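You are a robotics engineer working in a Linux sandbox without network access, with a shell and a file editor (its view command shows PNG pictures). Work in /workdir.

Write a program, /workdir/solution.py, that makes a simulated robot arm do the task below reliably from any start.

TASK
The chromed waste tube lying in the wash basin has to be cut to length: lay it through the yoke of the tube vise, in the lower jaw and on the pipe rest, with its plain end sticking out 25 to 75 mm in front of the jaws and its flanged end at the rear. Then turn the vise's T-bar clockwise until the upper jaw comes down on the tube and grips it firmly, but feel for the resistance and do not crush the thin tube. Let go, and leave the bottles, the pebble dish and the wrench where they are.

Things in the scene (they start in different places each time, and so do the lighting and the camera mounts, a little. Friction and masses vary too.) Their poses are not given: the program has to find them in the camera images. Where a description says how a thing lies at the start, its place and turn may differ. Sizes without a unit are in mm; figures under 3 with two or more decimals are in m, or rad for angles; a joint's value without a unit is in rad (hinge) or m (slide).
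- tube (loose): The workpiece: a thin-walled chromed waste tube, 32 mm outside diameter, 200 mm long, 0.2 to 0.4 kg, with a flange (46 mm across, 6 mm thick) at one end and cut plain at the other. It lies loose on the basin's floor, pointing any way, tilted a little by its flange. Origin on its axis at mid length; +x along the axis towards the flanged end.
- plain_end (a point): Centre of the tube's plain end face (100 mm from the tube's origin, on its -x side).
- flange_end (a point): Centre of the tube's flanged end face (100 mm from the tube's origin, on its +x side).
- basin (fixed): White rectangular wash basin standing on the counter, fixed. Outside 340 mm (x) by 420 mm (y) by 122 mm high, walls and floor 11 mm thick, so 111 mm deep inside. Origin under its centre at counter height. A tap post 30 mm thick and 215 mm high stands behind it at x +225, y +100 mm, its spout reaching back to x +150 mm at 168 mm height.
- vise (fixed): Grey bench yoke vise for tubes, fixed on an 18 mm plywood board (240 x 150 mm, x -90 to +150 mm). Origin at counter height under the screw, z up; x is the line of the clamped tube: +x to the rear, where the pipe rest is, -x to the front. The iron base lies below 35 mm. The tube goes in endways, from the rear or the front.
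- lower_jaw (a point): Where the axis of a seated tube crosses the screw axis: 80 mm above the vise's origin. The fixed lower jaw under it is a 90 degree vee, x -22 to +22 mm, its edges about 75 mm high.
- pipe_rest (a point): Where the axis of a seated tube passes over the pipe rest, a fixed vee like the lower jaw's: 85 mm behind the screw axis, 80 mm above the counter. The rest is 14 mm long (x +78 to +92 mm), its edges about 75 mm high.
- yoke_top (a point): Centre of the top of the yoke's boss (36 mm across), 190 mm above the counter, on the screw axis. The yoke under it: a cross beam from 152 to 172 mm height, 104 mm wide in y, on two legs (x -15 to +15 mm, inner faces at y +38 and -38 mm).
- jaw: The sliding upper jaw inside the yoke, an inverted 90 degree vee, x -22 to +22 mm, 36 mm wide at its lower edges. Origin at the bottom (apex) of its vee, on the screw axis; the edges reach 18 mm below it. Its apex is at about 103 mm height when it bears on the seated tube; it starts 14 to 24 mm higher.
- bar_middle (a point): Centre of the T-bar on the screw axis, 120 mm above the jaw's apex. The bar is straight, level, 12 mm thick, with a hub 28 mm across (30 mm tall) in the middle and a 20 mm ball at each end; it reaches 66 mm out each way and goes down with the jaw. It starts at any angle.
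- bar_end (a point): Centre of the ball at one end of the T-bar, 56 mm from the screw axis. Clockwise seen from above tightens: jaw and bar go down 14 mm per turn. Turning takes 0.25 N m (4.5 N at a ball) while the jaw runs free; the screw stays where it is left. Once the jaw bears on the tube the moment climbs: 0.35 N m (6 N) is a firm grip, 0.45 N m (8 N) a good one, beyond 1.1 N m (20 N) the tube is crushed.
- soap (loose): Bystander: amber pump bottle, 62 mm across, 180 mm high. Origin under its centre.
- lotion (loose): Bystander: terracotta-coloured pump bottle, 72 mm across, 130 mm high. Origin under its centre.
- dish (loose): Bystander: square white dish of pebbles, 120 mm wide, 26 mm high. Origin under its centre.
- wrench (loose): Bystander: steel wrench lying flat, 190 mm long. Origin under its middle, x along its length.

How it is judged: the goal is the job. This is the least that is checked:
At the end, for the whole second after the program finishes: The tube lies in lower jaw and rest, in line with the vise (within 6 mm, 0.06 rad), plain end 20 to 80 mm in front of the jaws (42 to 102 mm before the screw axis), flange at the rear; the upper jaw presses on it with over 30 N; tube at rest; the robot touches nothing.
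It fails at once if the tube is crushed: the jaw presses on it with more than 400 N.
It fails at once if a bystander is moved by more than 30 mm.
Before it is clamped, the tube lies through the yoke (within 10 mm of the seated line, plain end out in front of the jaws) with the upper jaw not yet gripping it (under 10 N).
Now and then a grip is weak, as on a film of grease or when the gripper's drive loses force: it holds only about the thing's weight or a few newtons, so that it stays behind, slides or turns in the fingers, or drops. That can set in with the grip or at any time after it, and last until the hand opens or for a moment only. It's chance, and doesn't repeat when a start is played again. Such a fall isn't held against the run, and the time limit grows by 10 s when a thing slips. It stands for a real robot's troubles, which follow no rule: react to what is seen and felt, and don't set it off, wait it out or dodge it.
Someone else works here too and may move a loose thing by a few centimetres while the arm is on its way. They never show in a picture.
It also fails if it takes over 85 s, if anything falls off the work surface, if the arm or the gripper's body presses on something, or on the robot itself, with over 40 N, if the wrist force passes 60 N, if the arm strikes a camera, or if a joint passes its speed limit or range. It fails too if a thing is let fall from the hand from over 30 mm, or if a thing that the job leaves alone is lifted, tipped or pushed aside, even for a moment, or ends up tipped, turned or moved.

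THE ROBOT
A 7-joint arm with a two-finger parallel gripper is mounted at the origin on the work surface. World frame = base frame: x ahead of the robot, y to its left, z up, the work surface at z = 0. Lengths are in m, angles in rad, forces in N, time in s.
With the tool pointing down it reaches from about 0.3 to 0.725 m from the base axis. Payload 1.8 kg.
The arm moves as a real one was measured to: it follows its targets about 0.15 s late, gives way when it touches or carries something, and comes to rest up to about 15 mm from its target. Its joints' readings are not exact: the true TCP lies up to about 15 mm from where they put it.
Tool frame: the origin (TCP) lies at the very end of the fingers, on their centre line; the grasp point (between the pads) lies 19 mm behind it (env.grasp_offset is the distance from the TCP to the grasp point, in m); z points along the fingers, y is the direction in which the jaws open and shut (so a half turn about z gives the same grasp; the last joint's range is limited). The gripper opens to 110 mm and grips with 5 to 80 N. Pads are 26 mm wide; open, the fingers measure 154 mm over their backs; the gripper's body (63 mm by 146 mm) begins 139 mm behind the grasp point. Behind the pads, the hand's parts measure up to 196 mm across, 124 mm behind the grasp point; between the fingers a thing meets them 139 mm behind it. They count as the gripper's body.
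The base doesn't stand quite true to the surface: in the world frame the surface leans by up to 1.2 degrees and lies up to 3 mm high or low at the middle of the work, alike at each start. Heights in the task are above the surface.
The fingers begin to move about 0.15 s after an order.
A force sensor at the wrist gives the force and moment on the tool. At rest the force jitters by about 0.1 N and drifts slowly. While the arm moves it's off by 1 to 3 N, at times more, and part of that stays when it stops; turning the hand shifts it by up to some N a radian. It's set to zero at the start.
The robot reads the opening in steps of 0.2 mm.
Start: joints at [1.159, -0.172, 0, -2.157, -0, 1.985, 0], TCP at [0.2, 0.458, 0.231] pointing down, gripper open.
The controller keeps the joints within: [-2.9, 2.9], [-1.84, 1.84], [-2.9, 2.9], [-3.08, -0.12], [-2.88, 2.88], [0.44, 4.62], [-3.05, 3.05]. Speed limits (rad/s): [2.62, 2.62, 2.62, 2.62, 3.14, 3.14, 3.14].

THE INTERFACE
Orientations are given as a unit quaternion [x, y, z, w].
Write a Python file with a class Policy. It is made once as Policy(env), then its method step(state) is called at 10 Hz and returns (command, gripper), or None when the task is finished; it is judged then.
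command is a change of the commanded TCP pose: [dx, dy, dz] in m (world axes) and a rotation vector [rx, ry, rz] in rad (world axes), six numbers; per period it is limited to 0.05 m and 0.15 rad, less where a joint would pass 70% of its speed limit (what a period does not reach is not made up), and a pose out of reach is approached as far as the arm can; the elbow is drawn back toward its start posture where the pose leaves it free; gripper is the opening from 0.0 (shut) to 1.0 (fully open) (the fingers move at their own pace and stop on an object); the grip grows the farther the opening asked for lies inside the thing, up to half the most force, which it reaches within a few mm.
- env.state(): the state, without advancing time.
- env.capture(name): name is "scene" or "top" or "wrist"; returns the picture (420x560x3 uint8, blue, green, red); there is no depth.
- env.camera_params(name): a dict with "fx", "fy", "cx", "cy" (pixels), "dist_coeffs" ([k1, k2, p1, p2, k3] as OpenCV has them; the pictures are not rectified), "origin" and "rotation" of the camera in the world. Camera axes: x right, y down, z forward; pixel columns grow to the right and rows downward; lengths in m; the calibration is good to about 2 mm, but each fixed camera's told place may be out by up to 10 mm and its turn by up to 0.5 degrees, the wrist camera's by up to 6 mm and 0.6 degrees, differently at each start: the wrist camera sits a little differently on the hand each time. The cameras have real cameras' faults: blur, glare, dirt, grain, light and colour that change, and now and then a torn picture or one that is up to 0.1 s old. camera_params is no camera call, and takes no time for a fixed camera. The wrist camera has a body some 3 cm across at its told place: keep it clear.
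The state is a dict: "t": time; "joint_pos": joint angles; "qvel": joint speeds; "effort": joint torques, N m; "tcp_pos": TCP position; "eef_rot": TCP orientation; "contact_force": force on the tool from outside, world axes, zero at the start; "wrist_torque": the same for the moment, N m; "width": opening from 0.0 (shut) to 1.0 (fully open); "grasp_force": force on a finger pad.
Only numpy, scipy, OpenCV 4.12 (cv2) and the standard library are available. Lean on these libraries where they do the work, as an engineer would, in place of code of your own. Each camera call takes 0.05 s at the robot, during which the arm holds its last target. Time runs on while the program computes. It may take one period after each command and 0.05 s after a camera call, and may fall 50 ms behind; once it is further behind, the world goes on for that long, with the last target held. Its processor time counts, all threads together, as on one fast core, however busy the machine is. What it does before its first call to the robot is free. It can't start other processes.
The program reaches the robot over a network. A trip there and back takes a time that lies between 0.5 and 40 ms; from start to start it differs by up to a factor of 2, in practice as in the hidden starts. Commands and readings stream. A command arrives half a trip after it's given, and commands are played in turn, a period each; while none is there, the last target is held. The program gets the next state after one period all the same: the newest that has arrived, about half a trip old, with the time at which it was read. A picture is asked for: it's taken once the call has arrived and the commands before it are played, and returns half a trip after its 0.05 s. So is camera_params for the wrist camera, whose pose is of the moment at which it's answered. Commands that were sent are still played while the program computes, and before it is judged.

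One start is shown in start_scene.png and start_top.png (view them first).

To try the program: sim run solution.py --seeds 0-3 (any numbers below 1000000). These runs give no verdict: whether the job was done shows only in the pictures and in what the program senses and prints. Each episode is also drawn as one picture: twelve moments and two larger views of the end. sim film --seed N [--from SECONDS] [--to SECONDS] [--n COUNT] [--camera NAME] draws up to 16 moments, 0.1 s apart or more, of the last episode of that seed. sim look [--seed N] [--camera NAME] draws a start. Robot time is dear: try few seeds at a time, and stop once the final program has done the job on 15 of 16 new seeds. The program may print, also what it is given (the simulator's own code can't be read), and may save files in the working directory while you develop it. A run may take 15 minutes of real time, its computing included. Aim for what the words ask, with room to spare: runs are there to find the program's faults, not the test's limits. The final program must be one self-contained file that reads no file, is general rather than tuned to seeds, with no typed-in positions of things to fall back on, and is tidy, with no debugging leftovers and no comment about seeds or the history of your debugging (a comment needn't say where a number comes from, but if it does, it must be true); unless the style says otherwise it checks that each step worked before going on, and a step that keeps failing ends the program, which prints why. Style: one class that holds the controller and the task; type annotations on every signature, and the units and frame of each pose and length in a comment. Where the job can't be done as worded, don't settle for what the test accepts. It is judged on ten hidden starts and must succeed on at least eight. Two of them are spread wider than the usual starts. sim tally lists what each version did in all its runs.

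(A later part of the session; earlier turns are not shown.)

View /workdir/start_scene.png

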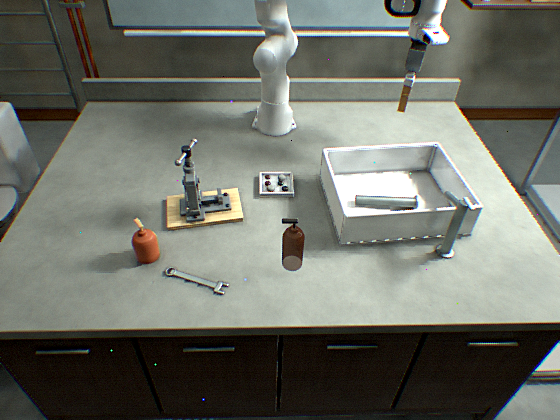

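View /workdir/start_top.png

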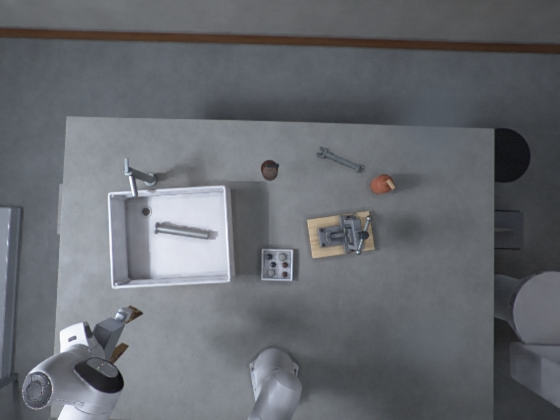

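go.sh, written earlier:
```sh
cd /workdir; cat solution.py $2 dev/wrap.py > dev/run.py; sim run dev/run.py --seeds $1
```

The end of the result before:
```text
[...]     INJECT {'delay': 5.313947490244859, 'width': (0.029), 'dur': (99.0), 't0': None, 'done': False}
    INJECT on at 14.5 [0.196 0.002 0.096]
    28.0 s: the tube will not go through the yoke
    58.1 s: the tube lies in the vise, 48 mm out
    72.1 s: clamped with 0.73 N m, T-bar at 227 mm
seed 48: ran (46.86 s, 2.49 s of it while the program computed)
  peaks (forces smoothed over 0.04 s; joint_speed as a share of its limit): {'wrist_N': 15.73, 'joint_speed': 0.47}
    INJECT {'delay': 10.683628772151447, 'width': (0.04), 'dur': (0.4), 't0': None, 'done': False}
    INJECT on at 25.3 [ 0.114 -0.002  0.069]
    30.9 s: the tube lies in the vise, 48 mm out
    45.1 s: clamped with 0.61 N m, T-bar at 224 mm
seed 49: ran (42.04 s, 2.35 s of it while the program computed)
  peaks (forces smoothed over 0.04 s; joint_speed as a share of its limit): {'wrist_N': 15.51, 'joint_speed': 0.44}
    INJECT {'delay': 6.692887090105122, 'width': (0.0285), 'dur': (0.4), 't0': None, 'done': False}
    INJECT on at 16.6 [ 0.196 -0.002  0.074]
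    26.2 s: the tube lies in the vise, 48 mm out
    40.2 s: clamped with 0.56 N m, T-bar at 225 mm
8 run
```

```bash
cd /workdir && wc -l solution.py && cat -n solution.py | sed -n 1,420p
```

```bash
cd /workdir && cat -n solution.py | sed -n '420,$p'
```

```bash
cd /workdir && grep -v "#" dev/o4.txt | grep -v -e printed -e drawn; cat dev/go.sh dev/wrap.py dev/inject.py dev/inj1.py; sim tally
```

```text
1109 solution.py
     1	"""Lay the waste tube in the yoke vise and clamp it.
     2	
     3	The tube is gripped behind its middle, threaded through the yoke from the rear, laid down and pushed
     4	to length. The shut fingers then crank the T-bar round until its moment shows a good grip.
     5	
     6	Units are m, rad, s, N and N m. Frames:
     7	  world  the robot's base frame as the joint readings have it, z up;
     8	  tool   origin at the TCP, z along the fingers, y across the jaws, x towards the wrist camera;
     9	  basin  origin at counter height under its centre, x towards the tap, z up;
    10	  vise   origin at counter height under the screw, x to the rear, z up.
    11	Poses are arrays:
    12	  place      [x, y, z, yaw] of a level frame in the world;
    13	  tube pose  [x, y, z, yaw, pitch] in the world: its middle, and the way to its flange (pitch > 0: up);
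    14	  hand pose  [x, y, z, yaw, lean, roll] in the world: the TCP, the heading of the tool's x axis (not
    15	             wrapped), and how far the hand leans back from it and rolls about it, from the vertical;
    16	  hold       [offset, depth, dip] of the tube in the tool frame: from its middle back to the fingers,
    17	             from the fingertips up to its axis, and the angle by which its plain end points down.
    18	"""
    19	from collections import deque
    20	from itertools import product
    21	from types import SimpleNamespace
    22	from typing import Any, Callable, Generator, Iterable, Optional, Sequence
    23	
    24	import cv2
    25	import numpy as np
    26	from scipy.ndimage import map_coordinates
    27	from scipy.optimize import minimize
    28	from scipy.spatial.transform import Rotation
    29	
    30	Array = np.ndarray
    31	# A picture without lens distortion: image (BGR), K (pixels), origin (m, world), axes (camera to world).
    32	View = SimpleNamespace
    33	# An outline: points (n x 3, m) and the direction of the outline at each of them (n x 3).
    34	Outline = tuple[Array, Array]
    35	# A region: says which of some world points (m) lie in it.
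    36	Region = Callable[[Array], Array]
    37	# A piece of the task: yields one pose command per period, raises RuntimeError if it goes wrong.
    38	Steps = Generator[Array, None, Any]
    39	
    40	UP = np.array([0.0, 0.0, 1.0])
    41	NO_SHIFT = np.zeros(3)
    42	SEARCH_CENTRE, SEARCH_HALF = np.array([0.2, 0.0, 0.0]), 0.95  # m, world: covers the arm's reach
    43	CLEAR_EDGE = 0.012  # strength in sharp_edges at which an edge counts half
    44	
    45	# Tube (m).
    46	TUBE_RADIUS, TUBE_HALF, FLANGE_RADIUS, FLANGE_THICK = 0.016, 0.100, 0.023, 0.006
    47	LYING_HEIGHT = 0.0196  # of its middle above the floor that it lies on
    48	LYING_PITCH = 0.036  # rad, tilted by the flange
    49	SIDES, PLAIN_END, FLANGE = slice(0, 24), slice(24, 34), slice(34, None)  # points of tube_outline
    50	# Basin (m, basin frame).
    51	BASIN_HALF = np.array([0.170, 0.210])
    52	BASIN_WALL, BASIN_HEIGHT = 0.011, 0.122
    53	# Vise (m, vise frame).
    54	BOARD_FRONT, BOARD_REAR, BOARD_HALF, BOARD_TOP = -0.090, 0.150, 0.075, 0.018
    55	JAW_HALF, SEAT_HEIGHT, REST_MIDDLE = 0.022, 0.080, 0.085
    56	BAR_CLAMPED = 0.223  # height of the T-bar with the jaw on the tube
    57	BAR_OPEN = 0.242  # middle of its range of heights at the start
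    58	BALL_ARM, BALL_RADIUS, BAR_RADIUS, HUB_RADIUS, HUB_HALF = 0.056, 0.010, 0.006, 0.014, 0.015
    59	SCREW_LEAD = 0.014 / (2 * np.pi)  # m per rad
    60	# Gripper (m, tool frame).
    61	FULL_OPENING, PAD_HALF = 0.110, 0.013
    62	WRIST_TO_TCP = 0.348  # the wrist's moment is taken about a point this far behind the TCP
    63	# Arm: modified Denavit-Hartenberg rows (a in m, d in m, alpha in rad).
    64	ARM = [(0.0, 0.333, 0.0), (0.0, 0.0, -np.pi / 2), (0.0, 0.316, np.pi / 2), (0.0825, 0.0, np.pi / 2),
    65	       (-0.0825, 0.384, -np.pi / 2), (0.0, 0.0, np.pi / 2), (0.088, 0.0, np.pi / 2)]
    66	# How the arm gives way: springs at the joints (N m/rad) and at the flange (N/m, N m/rad), and joint friction (N m).
    67	JOINT_SPRINGS, FLANGE_SPRINGS = np.array([40.0, 30, 50, 25, 35, 25, 10]), np.repeat([750.0, 15.0], 3)
    68	FRICTION = np.array([0.45, 0.9, 0.45, 0.65, 0.82, 0.86, 0.38])
    69	FLANGE_TO_TCP = 0.241  # m
    70	
    71	
    72	# ---------------------------------------------------------------- geometry
    73	
    74	def heading(yaw: float) -> Array:
    75	    """Level unit vector (world) at a yaw in rad."""
    76	    return np.array([np.cos(yaw), np.sin(yaw), 0.0])
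    77	
    78	
    79	def wrap(angle: float) -> float:
    80	    """The angle (rad) brought into -pi..pi."""
    81	    return (angle + np.pi) % (2 * np.pi) - np.pi
    82	
    83	
    84	def turn_about_z(yaw: float) -> Array:
    85	    """Rotation matrix of a yaw in rad."""
    86	    c, s = np.cos(yaw), np.sin(yaw)
    87	    return np.array([[c, -s, 0.0], [s, c, 0.0], [0.0, 0.0, 1.0]])
    88	
    89	
    90	def to_world(place: Array, local: Sequence) -> Array:
    91	    """Points (m) of the frame at a place, in the world."""
    92	    return place[:3] + np.asarray(local) @ turn_about_z(place[3]).T
    93	
    94	
    95	def to_local(place: Array, world: Array) -> Array:
    96	    """World points (m) in the frame at a place."""
    97	    return (world - place[:3]) @ turn_about_z(place[3])
    98	
    99	
   100	def hand_axes(pose: Array) -> Array:
   101	    """Tool-to-world rotation matrix of a hand pose."""
   102	    return Rotation.from_euler("ZYX", [pose[3], -pose[4], np.pi + pose[5]]).as_matrix()
   103	
   104	
   105	def twist(position: Array, axes: Array, pose: Array) -> Array:
   106	    """Shift (m) and rotation vector (rad) from a TCP position and tool axes to a hand pose, in the world."""
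   107	    return np.r_[pose[:3] - position, Rotation.from_matrix(hand_axes(pose) @ axes.T).as_rotvec()]
   108	
   109	
   110	def tube_axis(tube: Array) -> Array:
   111	    """Unit vector (world) towards the flange of a tube pose."""
   112	    return heading(tube[3]) * np.cos(tube[4]) + UP * np.sin(tube[4])
   113	
   114	
   115	def held_tube(hold: Array) -> tuple[Array, Array]:
   116	    """Middle (m) and unit vector towards the flange of a held tube, in the tool frame."""
   117	    axis = np.array([-np.cos(hold[2]), 0.0, -np.sin(hold[2])])
   118	    return np.array([0.0, 0.0, -hold[1]]) - hold[0] * axis, axis
   119	
   120	
   121	def jacobian(joints: Array, tcp: Array) -> Array:
   122	    """Motion of the TCP (m and rad, world) per rad of each joint."""
   123	    axes, origin, columns = np.eye(3), np.zeros(3), []
   124	    for (a, d, alpha), angle in zip(ARM, joints):
   125	        origin = origin + a * axes[:, 0]
   126	        axes = axes @ Rotation.from_euler("XZ", [alpha, angle]).as_matrix()
   127	        origin = origin + d * axes[:, 2]
   128	        columns.append(np.r_[np.cross(axes[:, 2], tcp - origin), axes[:, 2]])
   129	    return np.transpose(columns)
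   130	
   131	
   132	def grid_of(*ranges: Sequence[float]) -> Array:
   133	    """All combinations of some values, one to a row."""
   134	    return np.stack(np.meshgrid(*ranges), axis=-1).reshape(-1, len(ranges))
   135	
   136	
   137	def segment(start: Sequence, end: Sequence, count: int) -> Outline:
   138	    """A straight outline between two points (m)."""
   139	    start, span = np.asarray(start), np.subtract(end, start)
   140	    return start + ((np.arange(count) + 0.5) / count)[:, None] * span, np.tile(span, (count, 1))
   141	
   142	
   143	def arc(centre: Array, u: Array, v: Array, angles: Array) -> Outline:
   144	    """An outline on the circle about a centre (m) with radius vectors u and v (m), at angles in rad."""
   145	    c, s = np.cos(angles)[:, None], np.sin(angles)[:, None]
   146	    return centre + c * u + s * v, c * v - s * u
   147	
   148	
   149	def join(parts: Iterable[Outline]) -> Outline:
   150	    """Several outlines as one."""
   151	    points, directions = zip(*parts)
   152	    return np.concatenate(points), np.concatenate(directions)
   153	
   154	
   155	def rim_outline(count: int) -> Outline:
   156	    """Outer and inner edge of the basin's rim (m, basin frame), `count` points to a side."""
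   157	    corners = np.array([(1, 1, 1), (-1, 1, 1), (-1, -1, 1), (1, -1, 1)])
   158	    return join(segment(corners[i - 1] * (x, y, BASIN_HEIGHT), corners[i] * (x, y, BASIN_HEIGHT), count)
   159	                for x, y in (BASIN_HALF, BASIN_HALF - BASIN_WALL) for i in range(4))
   160	
   161	
   162	def obstacles(basin: Array, vise: Array) -> Array:
   163	    """World points (m) on the rim, the tap, the yoke and the T-bar's sweep, from two places."""
   164	    tap = join([segment((0.14, 0.1, 0.168), (0.225, 0.1, 0.168), 8), segment((0.21, 0.1, 0.12), (0.21, 0.1, 0.22), 8)])
   165	    yoke = [segment((x, y, 0.03), (x, y, 0.172), 12) for x in (-0.015, 0.015) for y in (-0.052, 0.0, 0.052)]
   166	    reach = (BALL_ARM + BALL_RADIUS) * np.eye(3)
   167	    bar = [arc((BAR_OPEN + dz) * UP, reach[0], reach[1], np.arange(0, 2 * np.pi, 0.15)) for dz in (-0.012, 0.012)]
   168	    return np.vstack([to_world(basin, rim_outline(40)[0]), to_world(basin, tap[0]), to_world(vise, join(yoke + bar)[0])])
   169	
   170	
   171	def clearance(pose: Array, opening: float, points: Array) -> float:
   172	    """Least distance (m, negative inside) of world points from the hand at a hand pose and opening (m)."""
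   173	    y = opening / 2
   174	    boxes = np.array([  # middle and half sizes, m, tool frame: fingers in three steps, body, camera
   175	        [(0, 0, -0.030), (PAD_HALF, y + 0.020, 0.030)], [(0, 0, -0.100), (PAD_HALF, y + 0.035, 0.040)],
   176	        [(0, 0, -0.150), (0.020, y + 0.043, 0.010)], [(0, 0, -0.230), (0.032, 0.073, 0.072)],
   177	        [(0.072, 0, -0.222), (0.018, 0.018, 0.018)]])
   178	    local = (points - pose[:3]) @ hand_axes(pose)
   179	    return (np.abs(local[:, None] - boxes[:, 0]) - boxes[:, 1]).max(axis=-1).min()
   180	
   181	
   182	def within_reach(points: Array) -> Array:
   183	    """Region ahead of the robot in which it can work."""
   184	    distance = np.linalg.norm(points[..., :2], axis=-1)
   185	    return (distance > 0.28) & (distance < 0.80) & (points[..., 0] > 0.1)
   186	
   187	
   188	def around(centre: Array, radius: float) -> Region:
   189	    """Region within a level distance (m) of a world point."""
   190	    return lambda points: np.linalg.norm(points[..., :2] - centre[:2], axis=-1) < radius
   191	
   192	
   193	def inside_basin(basin: Array, margin: float) -> Region:
   194	    """Region inside the basin at a place, more than a margin (m) from its walls."""
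   195	    return lambda points: (np.abs(to_local(basin, points)[..., :2]) < BASIN_HALF - BASIN_WALL - margin).all(-1)
   196	
   197	
   198	# ---------------------------------------------------------------- image tools
   199	
   200	def project(view: View, points: Array) -> Array:
   201	    """Pixels (column, row) of points (m) in the view's frame of reference."""
   202	    rays = (points - view.origin) @ (view.axes @ view.K.T)
   203	    return rays[..., :2] / rays[..., 2:]
   204	
   205	
   206	def brightness(view: View) -> Array:
   207	    """Log brightness, so that edges look alike in light and shade."""
   208	    return np.log(cv2.cvtColor(view.image, cv2.COLOR_BGR2GRAY).astype(np.float32) + 25.0)
   209	
   210	
   211	def yellowness(view: View) -> Array:
   212	    """Log ratio of red and green to blue: about 0 on grey things, higher on wood and on the fingers."""
   213	    logs = np.log(view.image.astype(np.float32) + 10.0)
   214	    tint = 0.5 * (logs[..., 1] + logs[..., 2]) - logs[..., 0]
   215	    return tint - np.median(tint[::8, ::8])
   216	
   217	
   218	def gradient(feature: Array, blur: float) -> Array:
   219	    """Change of a feature image per pixel along columns and rows, after a blur in pixels."""
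   220	    smooth = cv2.GaussianBlur(feature, (0, 0), blur)
   221	    return np.stack([cv2.Sobel(smooth, -1, 1, 0), cv2.Sobel(smooth, -1, 0, 1)]) / 8.0
   222	
   223	
   224	def sharp_edges(view: View) -> Array:
   225	    """Brightness gradient with soft shading taken out, so that outlines stand out from highlights and shade."""
   226	    slopes = gradient(brightness(view), 0.7)
   227	    strength = cv2.magnitude(*slopes)
   228	    peak = np.maximum(strength - 0.8 * cv2.GaussianBlur(strength, (0, 0), 1.6), 0.0)
   229	    return slopes * (cv2.GaussianBlur(peak, (0, 0), 0.6) / (strength + 1e-3))
   230	
   231	
   232	def edge_steps(view: View, slopes: Array, outline: Outline, shifts: Array = NO_SHIFT) -> tuple[Array, Array]:
   233	    """Gradient across (rising to the outline's left) and along an outline; 0 outside the picture.
   234	
   235	    With several shifts (k x 3, m) of the outline, there is a row of results for each.
   236	    """
   237	    points, directions = outline
   238	    along = project(view, points + 1e-3 * directions) - project(view, points)
   239	    along /= np.linalg.norm(along, axis=1, keepdims=True) + 1e-12
   240	    pixels = np.moveaxis(project(view, points + shifts[..., None, :]), -1, 0)[::-1]
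   241	    gx, gy = (map_coordinates(slope, pixels, order=1) for slope in slopes)
   242	    return gx * along[:, 1] - gy * along[:, 0], gx * along[:, 0] + gy * along[:, 1]
   243	
   244	
   245	def edge_match(view: View, slopes: Array, outline: Outline, shifts: Array = NO_SHIFT) -> Array:
   246	    """Per point, up to 1 where an edge of either sign runs along the outline; shifts as in edge_steps."""
   247	    across, along = edge_steps(view, slopes, outline, shifts)
   248	    return (np.abs(across) - np.abs(along)) / (np.hypot(across, along) + CLEAR_EDGE)
   249	
   250	
   251	def maximise(score: Callable[[Array], float], start: Array, steps: Sequence[float]) -> tuple[Array, float]:
   252	    """Local maximum of a score and its value; `steps` are the first trial steps of the parameters."""
   253	    n = len(steps)
   254	    result = minimize(lambda u: -score(start + u * steps), np.zeros(n), method="Nelder-Mead",
   255	                      options={"initial_simplex": np.vstack([np.zeros(n), np.eye(n)]) - 1 / (n + 1),
   256	                               "xatol": 0.06, "fatol": np.inf, "maxfev": 45 * n})
   257	    return start + result.x * steps, -result.fun
   258	
   259	
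   260	def best_of(fits: Iterable[tuple[Array, float]]) -> tuple[Array, float]:
   261	    """The (pose, match) with the best match."""
   262	    return max(fits, key=lambda fit: fit[1])
   263	
   264	
   265	def sweep(sources: Sequence[tuple[View, Array]], centre: Array, half: float, cell: float, yaws: Array,
   266	          respond: Callable[[Array], Array], allowed: Region) -> list[tuple[Array, float]]:
   267	    """Best (place, score) for each yaw, best first, in a level square about a centre (m, world).
   268	
   269	    Each view's feature image is resampled on that square, `half` m each way in cells of `cell` m, into
   270	    a plan whose rows run along the yaw. `respond` scores every cell; the views' scores are averaged.
   271	    """
   272	    n = round(half / cell)
   273	    size = (2 * n + 1, 2 * n + 1)
   274	    ticks = np.arange(-n, n + 1) * cell
   275	    grid = np.dstack([*np.meshgrid(ticks, ticks), np.zeros(size)])
   276	    mask = allowed(centre + grid).astype(np.uint8)
   277	    found = []
   278	    for yaw in yaws:
   279	        place = np.append(centre, yaw)
   280	        scores = np.zeros(size, np.float32)
   281	        for view, feature in sources:
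   282	            plane = np.column_stack([turn_about_z(yaw)[:, :2] * cell, to_world(place, grid[0, 0]) - view.origin])
   283	            scores += respond(cv2.warpPerspective(feature, view.K @ view.axes.T @ plane, size,
   284	                                                  flags=cv2.INTER_LINEAR | cv2.WARP_INVERSE_MAP,
   285	                                                  borderMode=cv2.BORDER_REPLICATE))
   286	        turned = cv2.warpAffine(mask, cv2.getRotationMatrix2D((n, n), np.degrees(yaw), 1.0), size)
   287	        _, best, _, (column, row) = cv2.minMaxLoc(scores, turned)
   288	        found.append((np.append(to_world(place, grid[row, column]), yaw), best / len(sources)))
   289	    return sorted(found, key=lambda fit: -fit[1])
   290	
   291	
   292	def lengthwise(plan: Array, soft: float) -> Array:
   293	    """Per cell, up to 1 on edges along a plan's rows, down to -1 on edges across; `soft` counts half."""
   294	    gx, gy = np.abs(gradient(plan, 0.5))
   295	    return (gy - gx) / (gx + gy + soft)
   296	
   297	
   298	def box_mean(plan: Array, cell: float, xs: Sequence[float], ys: Sequence[float]) -> Array:
   299	    """For each cell (of `cell` m) of a plan, the mean over the box that spans xs and ys (m) from it."""
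   300	    size = (round((xs[1] - xs[0]) / cell) | 1, round((ys[1] - ys[0]) / cell) | 1)
   301	    shift = np.array([[1, 0, -sum(xs) / 2 / cell], [0, 1, -sum(ys) / 2 / cell]], np.float32)
   302	    return cv2.warpAffine(cv2.blur(plan, size), shift, plan.shape[::-1])
   303	
   304	
   305	# ---------------------------------------------------------------- finding things
   306	# Each finder returns a pose and a match, which is 0 for no likeness and at most about 1.
   307	
   308	def find_basin(views: Sequence[View]) -> tuple[Array, float]:
   309	    """Place of the basin, by its rim in the fixed cameras."""
   310	    sources = [(view, cv2.GaussianBlur(brightness(view), (0, 0), 1.0)) for view in views]
   311	    cell = 0.009
   312	    a, b = BASIN_HALF - BASIN_WALL / 2
   313	
   314	    def respond(plan: Array) -> Array:
   315	        edges = lengthwise(plan, 0.03)
   316	        sides = [box_mean(edges, cell, (-a, a), (y - 0.012, y + 0.012)) for y in (-b, b)]
   317	        sides += [-box_mean(edges, cell, (x - 0.012, x + 0.012), (-b, b)) for x in (-a, a)]
   318	        return np.mean(sides, axis=0) + np.min(sides, axis=0)
   319	
   320	    rough = sweep(sources, SEARCH_CENTRE + BASIN_HEIGHT * UP, SEARCH_HALF, cell,
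   321	                  np.arange(-np.pi / 2, np.pi / 2, 0.06), respond, within_reach)[0][0]
   322	    points, directions = rim_outline(10)
   323	    slopes = [gradient(feature, 0.5) for _, feature in sources]
   324	
   325	    def score(p: Array) -> float:
   326	        outline = to_world(np.insert(p, 2, 0.0), points), directions @ turn_about_z(p[2]).T
   327	        return np.mean([edge_match(view, slope, outline) for view, slope in zip(views, slopes)])
   328	
   329	    best, match = maximise(score, rough[[0, 1, 3]], [0.006, 0.006, 0.03])
   330	    return np.insert(best, 2, 0.0), match
   331	
   332	
   333	def find_vise(views: Sequence[View]) -> tuple[Array, float]:
   334	    """Rough place of the vise, by the bare wood of its board in the fixed cameras."""
   335	    sources = [(view, np.clip(cv2.morphologyEx(cv2.blur(yellowness(view), (3, 3)), cv2.MORPH_TOPHAT,
   336	                                               np.ones((61, 61), np.uint8)) / 0.3, 0, 1)) for view in views]
   337	    cell, b = 0.009, BOARD_HALF
   338	
   339	    def respond(plan: Array) -> Array:
   340	        bare = [box_mean(plan, cell, (0.035, BOARD_REAR), ys) for ys in ((-b, -0.045), (0.045, b))]
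   341	        bare.append(box_mean(plan, cell, (0.125, BOARD_REAR), (-b, b)))
   342	        front = box_mean(plan, cell, (BOARD_FRONT, -0.05), (-b, b))
   343	        iron = box_mean(plan, cell, (-0.02, 0.115), (-0.025, 0.025))
   344	        iron += box_mean(plan, cell, (-0.02, 0.02), (-0.06, 0.06))
   345	        outside = sum(box_mean(plan, cell, (0.0, BOARD_REAR), (y - 0.01, y + 0.01)) for y in (-b - 0.02, b + 0.02))
   346	        outside += box_mean(plan, cell, (BOARD_REAR + 0.01, BOARD_REAR + 0.03), (-b, b))
   347	        return 0.5 * (np.mean(bare, axis=0) + np.min(bare, axis=0)) + 0.3 * (front - iron - outside)
   348	
   349	    rough, match = sweep(sources, SEARCH_CENTRE + BOARD_TOP * UP, SEARCH_HALF, cell,
   350	                         np.arange(-np.pi, np.pi, 0.1), respond, within_reach)[0]
   351	    rough[2] = 0.0
   352	    return best_of(fit_board(view, rough, 0.01, False) for view in views)[0], match
   353	
   354	
   355	def fit_board(view: View, guess: Array, reach: float, with_height: bool) -> tuple[Array, float]:
   356	    """Place of the vise, refined on the board's edges behind the yoke, within `reach` m of a guess."""
   357	    eye, b = to_local(guess, view.origin), BOARD_HALF
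   358	    # Where a side face of the board is in sight, the wood's outline is that face's lower edge.
   359	    left, right, rear = (BOARD_TOP * float(hidden) for hidden in (eye[1] < b, eye[1] > -b, eye[0] < BOARD_REAR))
   360	    x0, x1 = 0.035, BOARD_REAR - 0.005
   361	    points, directions = join([segment((x0, -b, right), (x1, -b, right), 20),
   362	                               segment((BOARD_REAR, 0.005 - b, rear), (BOARD_REAR, -0.03, rear), 10),
   363	                               segment((BOARD_REAR, 0.03, rear), (BOARD_REAR, b - 0.005, rear), 10),
   364	                               segment((x1, b, left), (x0, b, left), 20)])
   365	    tint = yellowness(view)
   366	    inward = np.cross(UP, directions) / np.linalg.norm(directions, axis=1, keepdims=True)
   367	
   368	    def sample(feature: Array, place: Array, depth: float, shifts: Array = NO_SHIFT) -> Array:
   369	        pixels = project(view, to_world(place, points + depth * inward) + shifts[..., None, :])
   370	        return map_coordinates(feature, np.moveaxis(pixels, -1, 0)[::-1], order=1)
   371	
   372	    # First by areas, which holds for pale wood too: wood just inside all three edges, and none outside.
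   373	    wood = np.clip(cv2.blur(tint, (3, 3)) / 0.08, 0, 1)
   374	    ticks = np.arange(-reach, reach + 1e-6, 0.002)
   375	    shifts = grid_of(ticks, ticks, [0.0])
   376	    steps = np.mean([sample(wood, guess, d, shifts) - sample(wood, guess, -d, shifts) for d in (0.003, 0.008)], axis=0)
   377	    sides = steps.reshape(len(shifts), 3, -1).mean(-1)
   378	    matches = (sides.mean(-1) + sides.min(-1)) / 2
   379	    place = guess + np.append(shifts[matches.argmax()], 0.0)
   380	
   381	    # Then by edges, with the tint cut off at the wood's own, so that its grain and shadows drop out.
   382	    wood = np.minimum(tint / max(np.percentile(sample(tint, place, 0.008), 25), 0.05), 1.0)
   383	    edges = sharp_edges(view)
   384	    pixel = np.linalg.norm(view.origin - guess[:3]) / view.K[0, 0]  # m
   385	    free = np.array([1.0, 1.0, float(with_height), 1.0])
   386	
   387	    def score(change: Array) -> float:
   388	        moved = place + free * change
   389	        outline = to_world(moved, points), directions @ turn_about_z(moved[3]).T
   390	        return (np.tanh(edge_steps(view, slopes, outline)[0] / 0.4).mean()
   391	                + 0.15 * edge_match(view, edges, outline).mean() - ((moved[2] - guess[2]) / 0.15) ** 2)
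   392	
   393	    for blur in (2.0, 1.2):
   394	        slopes = gradient(wood, blur) * blur
   395	        place = place + free * maximise(score, np.zeros(4), np.array([0.7, 0.7, 2.0, 10.0]) * pixel * blur)[0]
   396	    return place, matches.max()
   397	
   398	
   399	def bar_outline(eye: Array, bar: Array) -> Outline:
   400	    """Outline (world) of the hub, balls and rods of the T-bar at a place, from an eye (m, world) above it."""
   401	    along, side = heading(bar[3]), heading(bar[3] + np.pi / 2)
   402	    ring = np.linspace(0.6, np.pi - 0.6, 6)
   403	    parts = [arc(bar[:3] + HUB_HALF * UP, HUB_RADIUS * along, HUB_RADIUS * side, np.append(ring, -ring))]
   404	    for out in (along, -along):
   405	        ball = bar[:3] + BALL_ARM * out
   406	        across = np.cross(eye - ball, out)
   407	        across /= np.linalg.norm(across)
   408	        outward = np.cross(across, eye - ball)
   409	        outward /= np.linalg.norm(outward)
   410	        parts.append(arc(ball, BALL_RADIUS * outward, BALL_RADIUS * across, np.linspace(-2.1, 2.1, 10)))
   411	        parts += [segment(bar[:3] + 0.02 * out + shift, bar[:3] + 0.045 * out + shift, 4)
   412	                  for shift in (BAR_RADIUS * across, -BAR_RADIUS * across)]
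   413	    return join(parts)
   414	
   415	
   416	def find_bar(view: View, guess: Array) -> tuple[Array, float]:
   417	    """Place of the T-bar near a guess of its middle (m, world)."""
   418	    edges = sharp_edges(view)
   419	    ticks = np.arange(-0.0135, 0.0136, 0.0015)
   420	    shifts = grid_of(ticks, ticks, [0.0])
```

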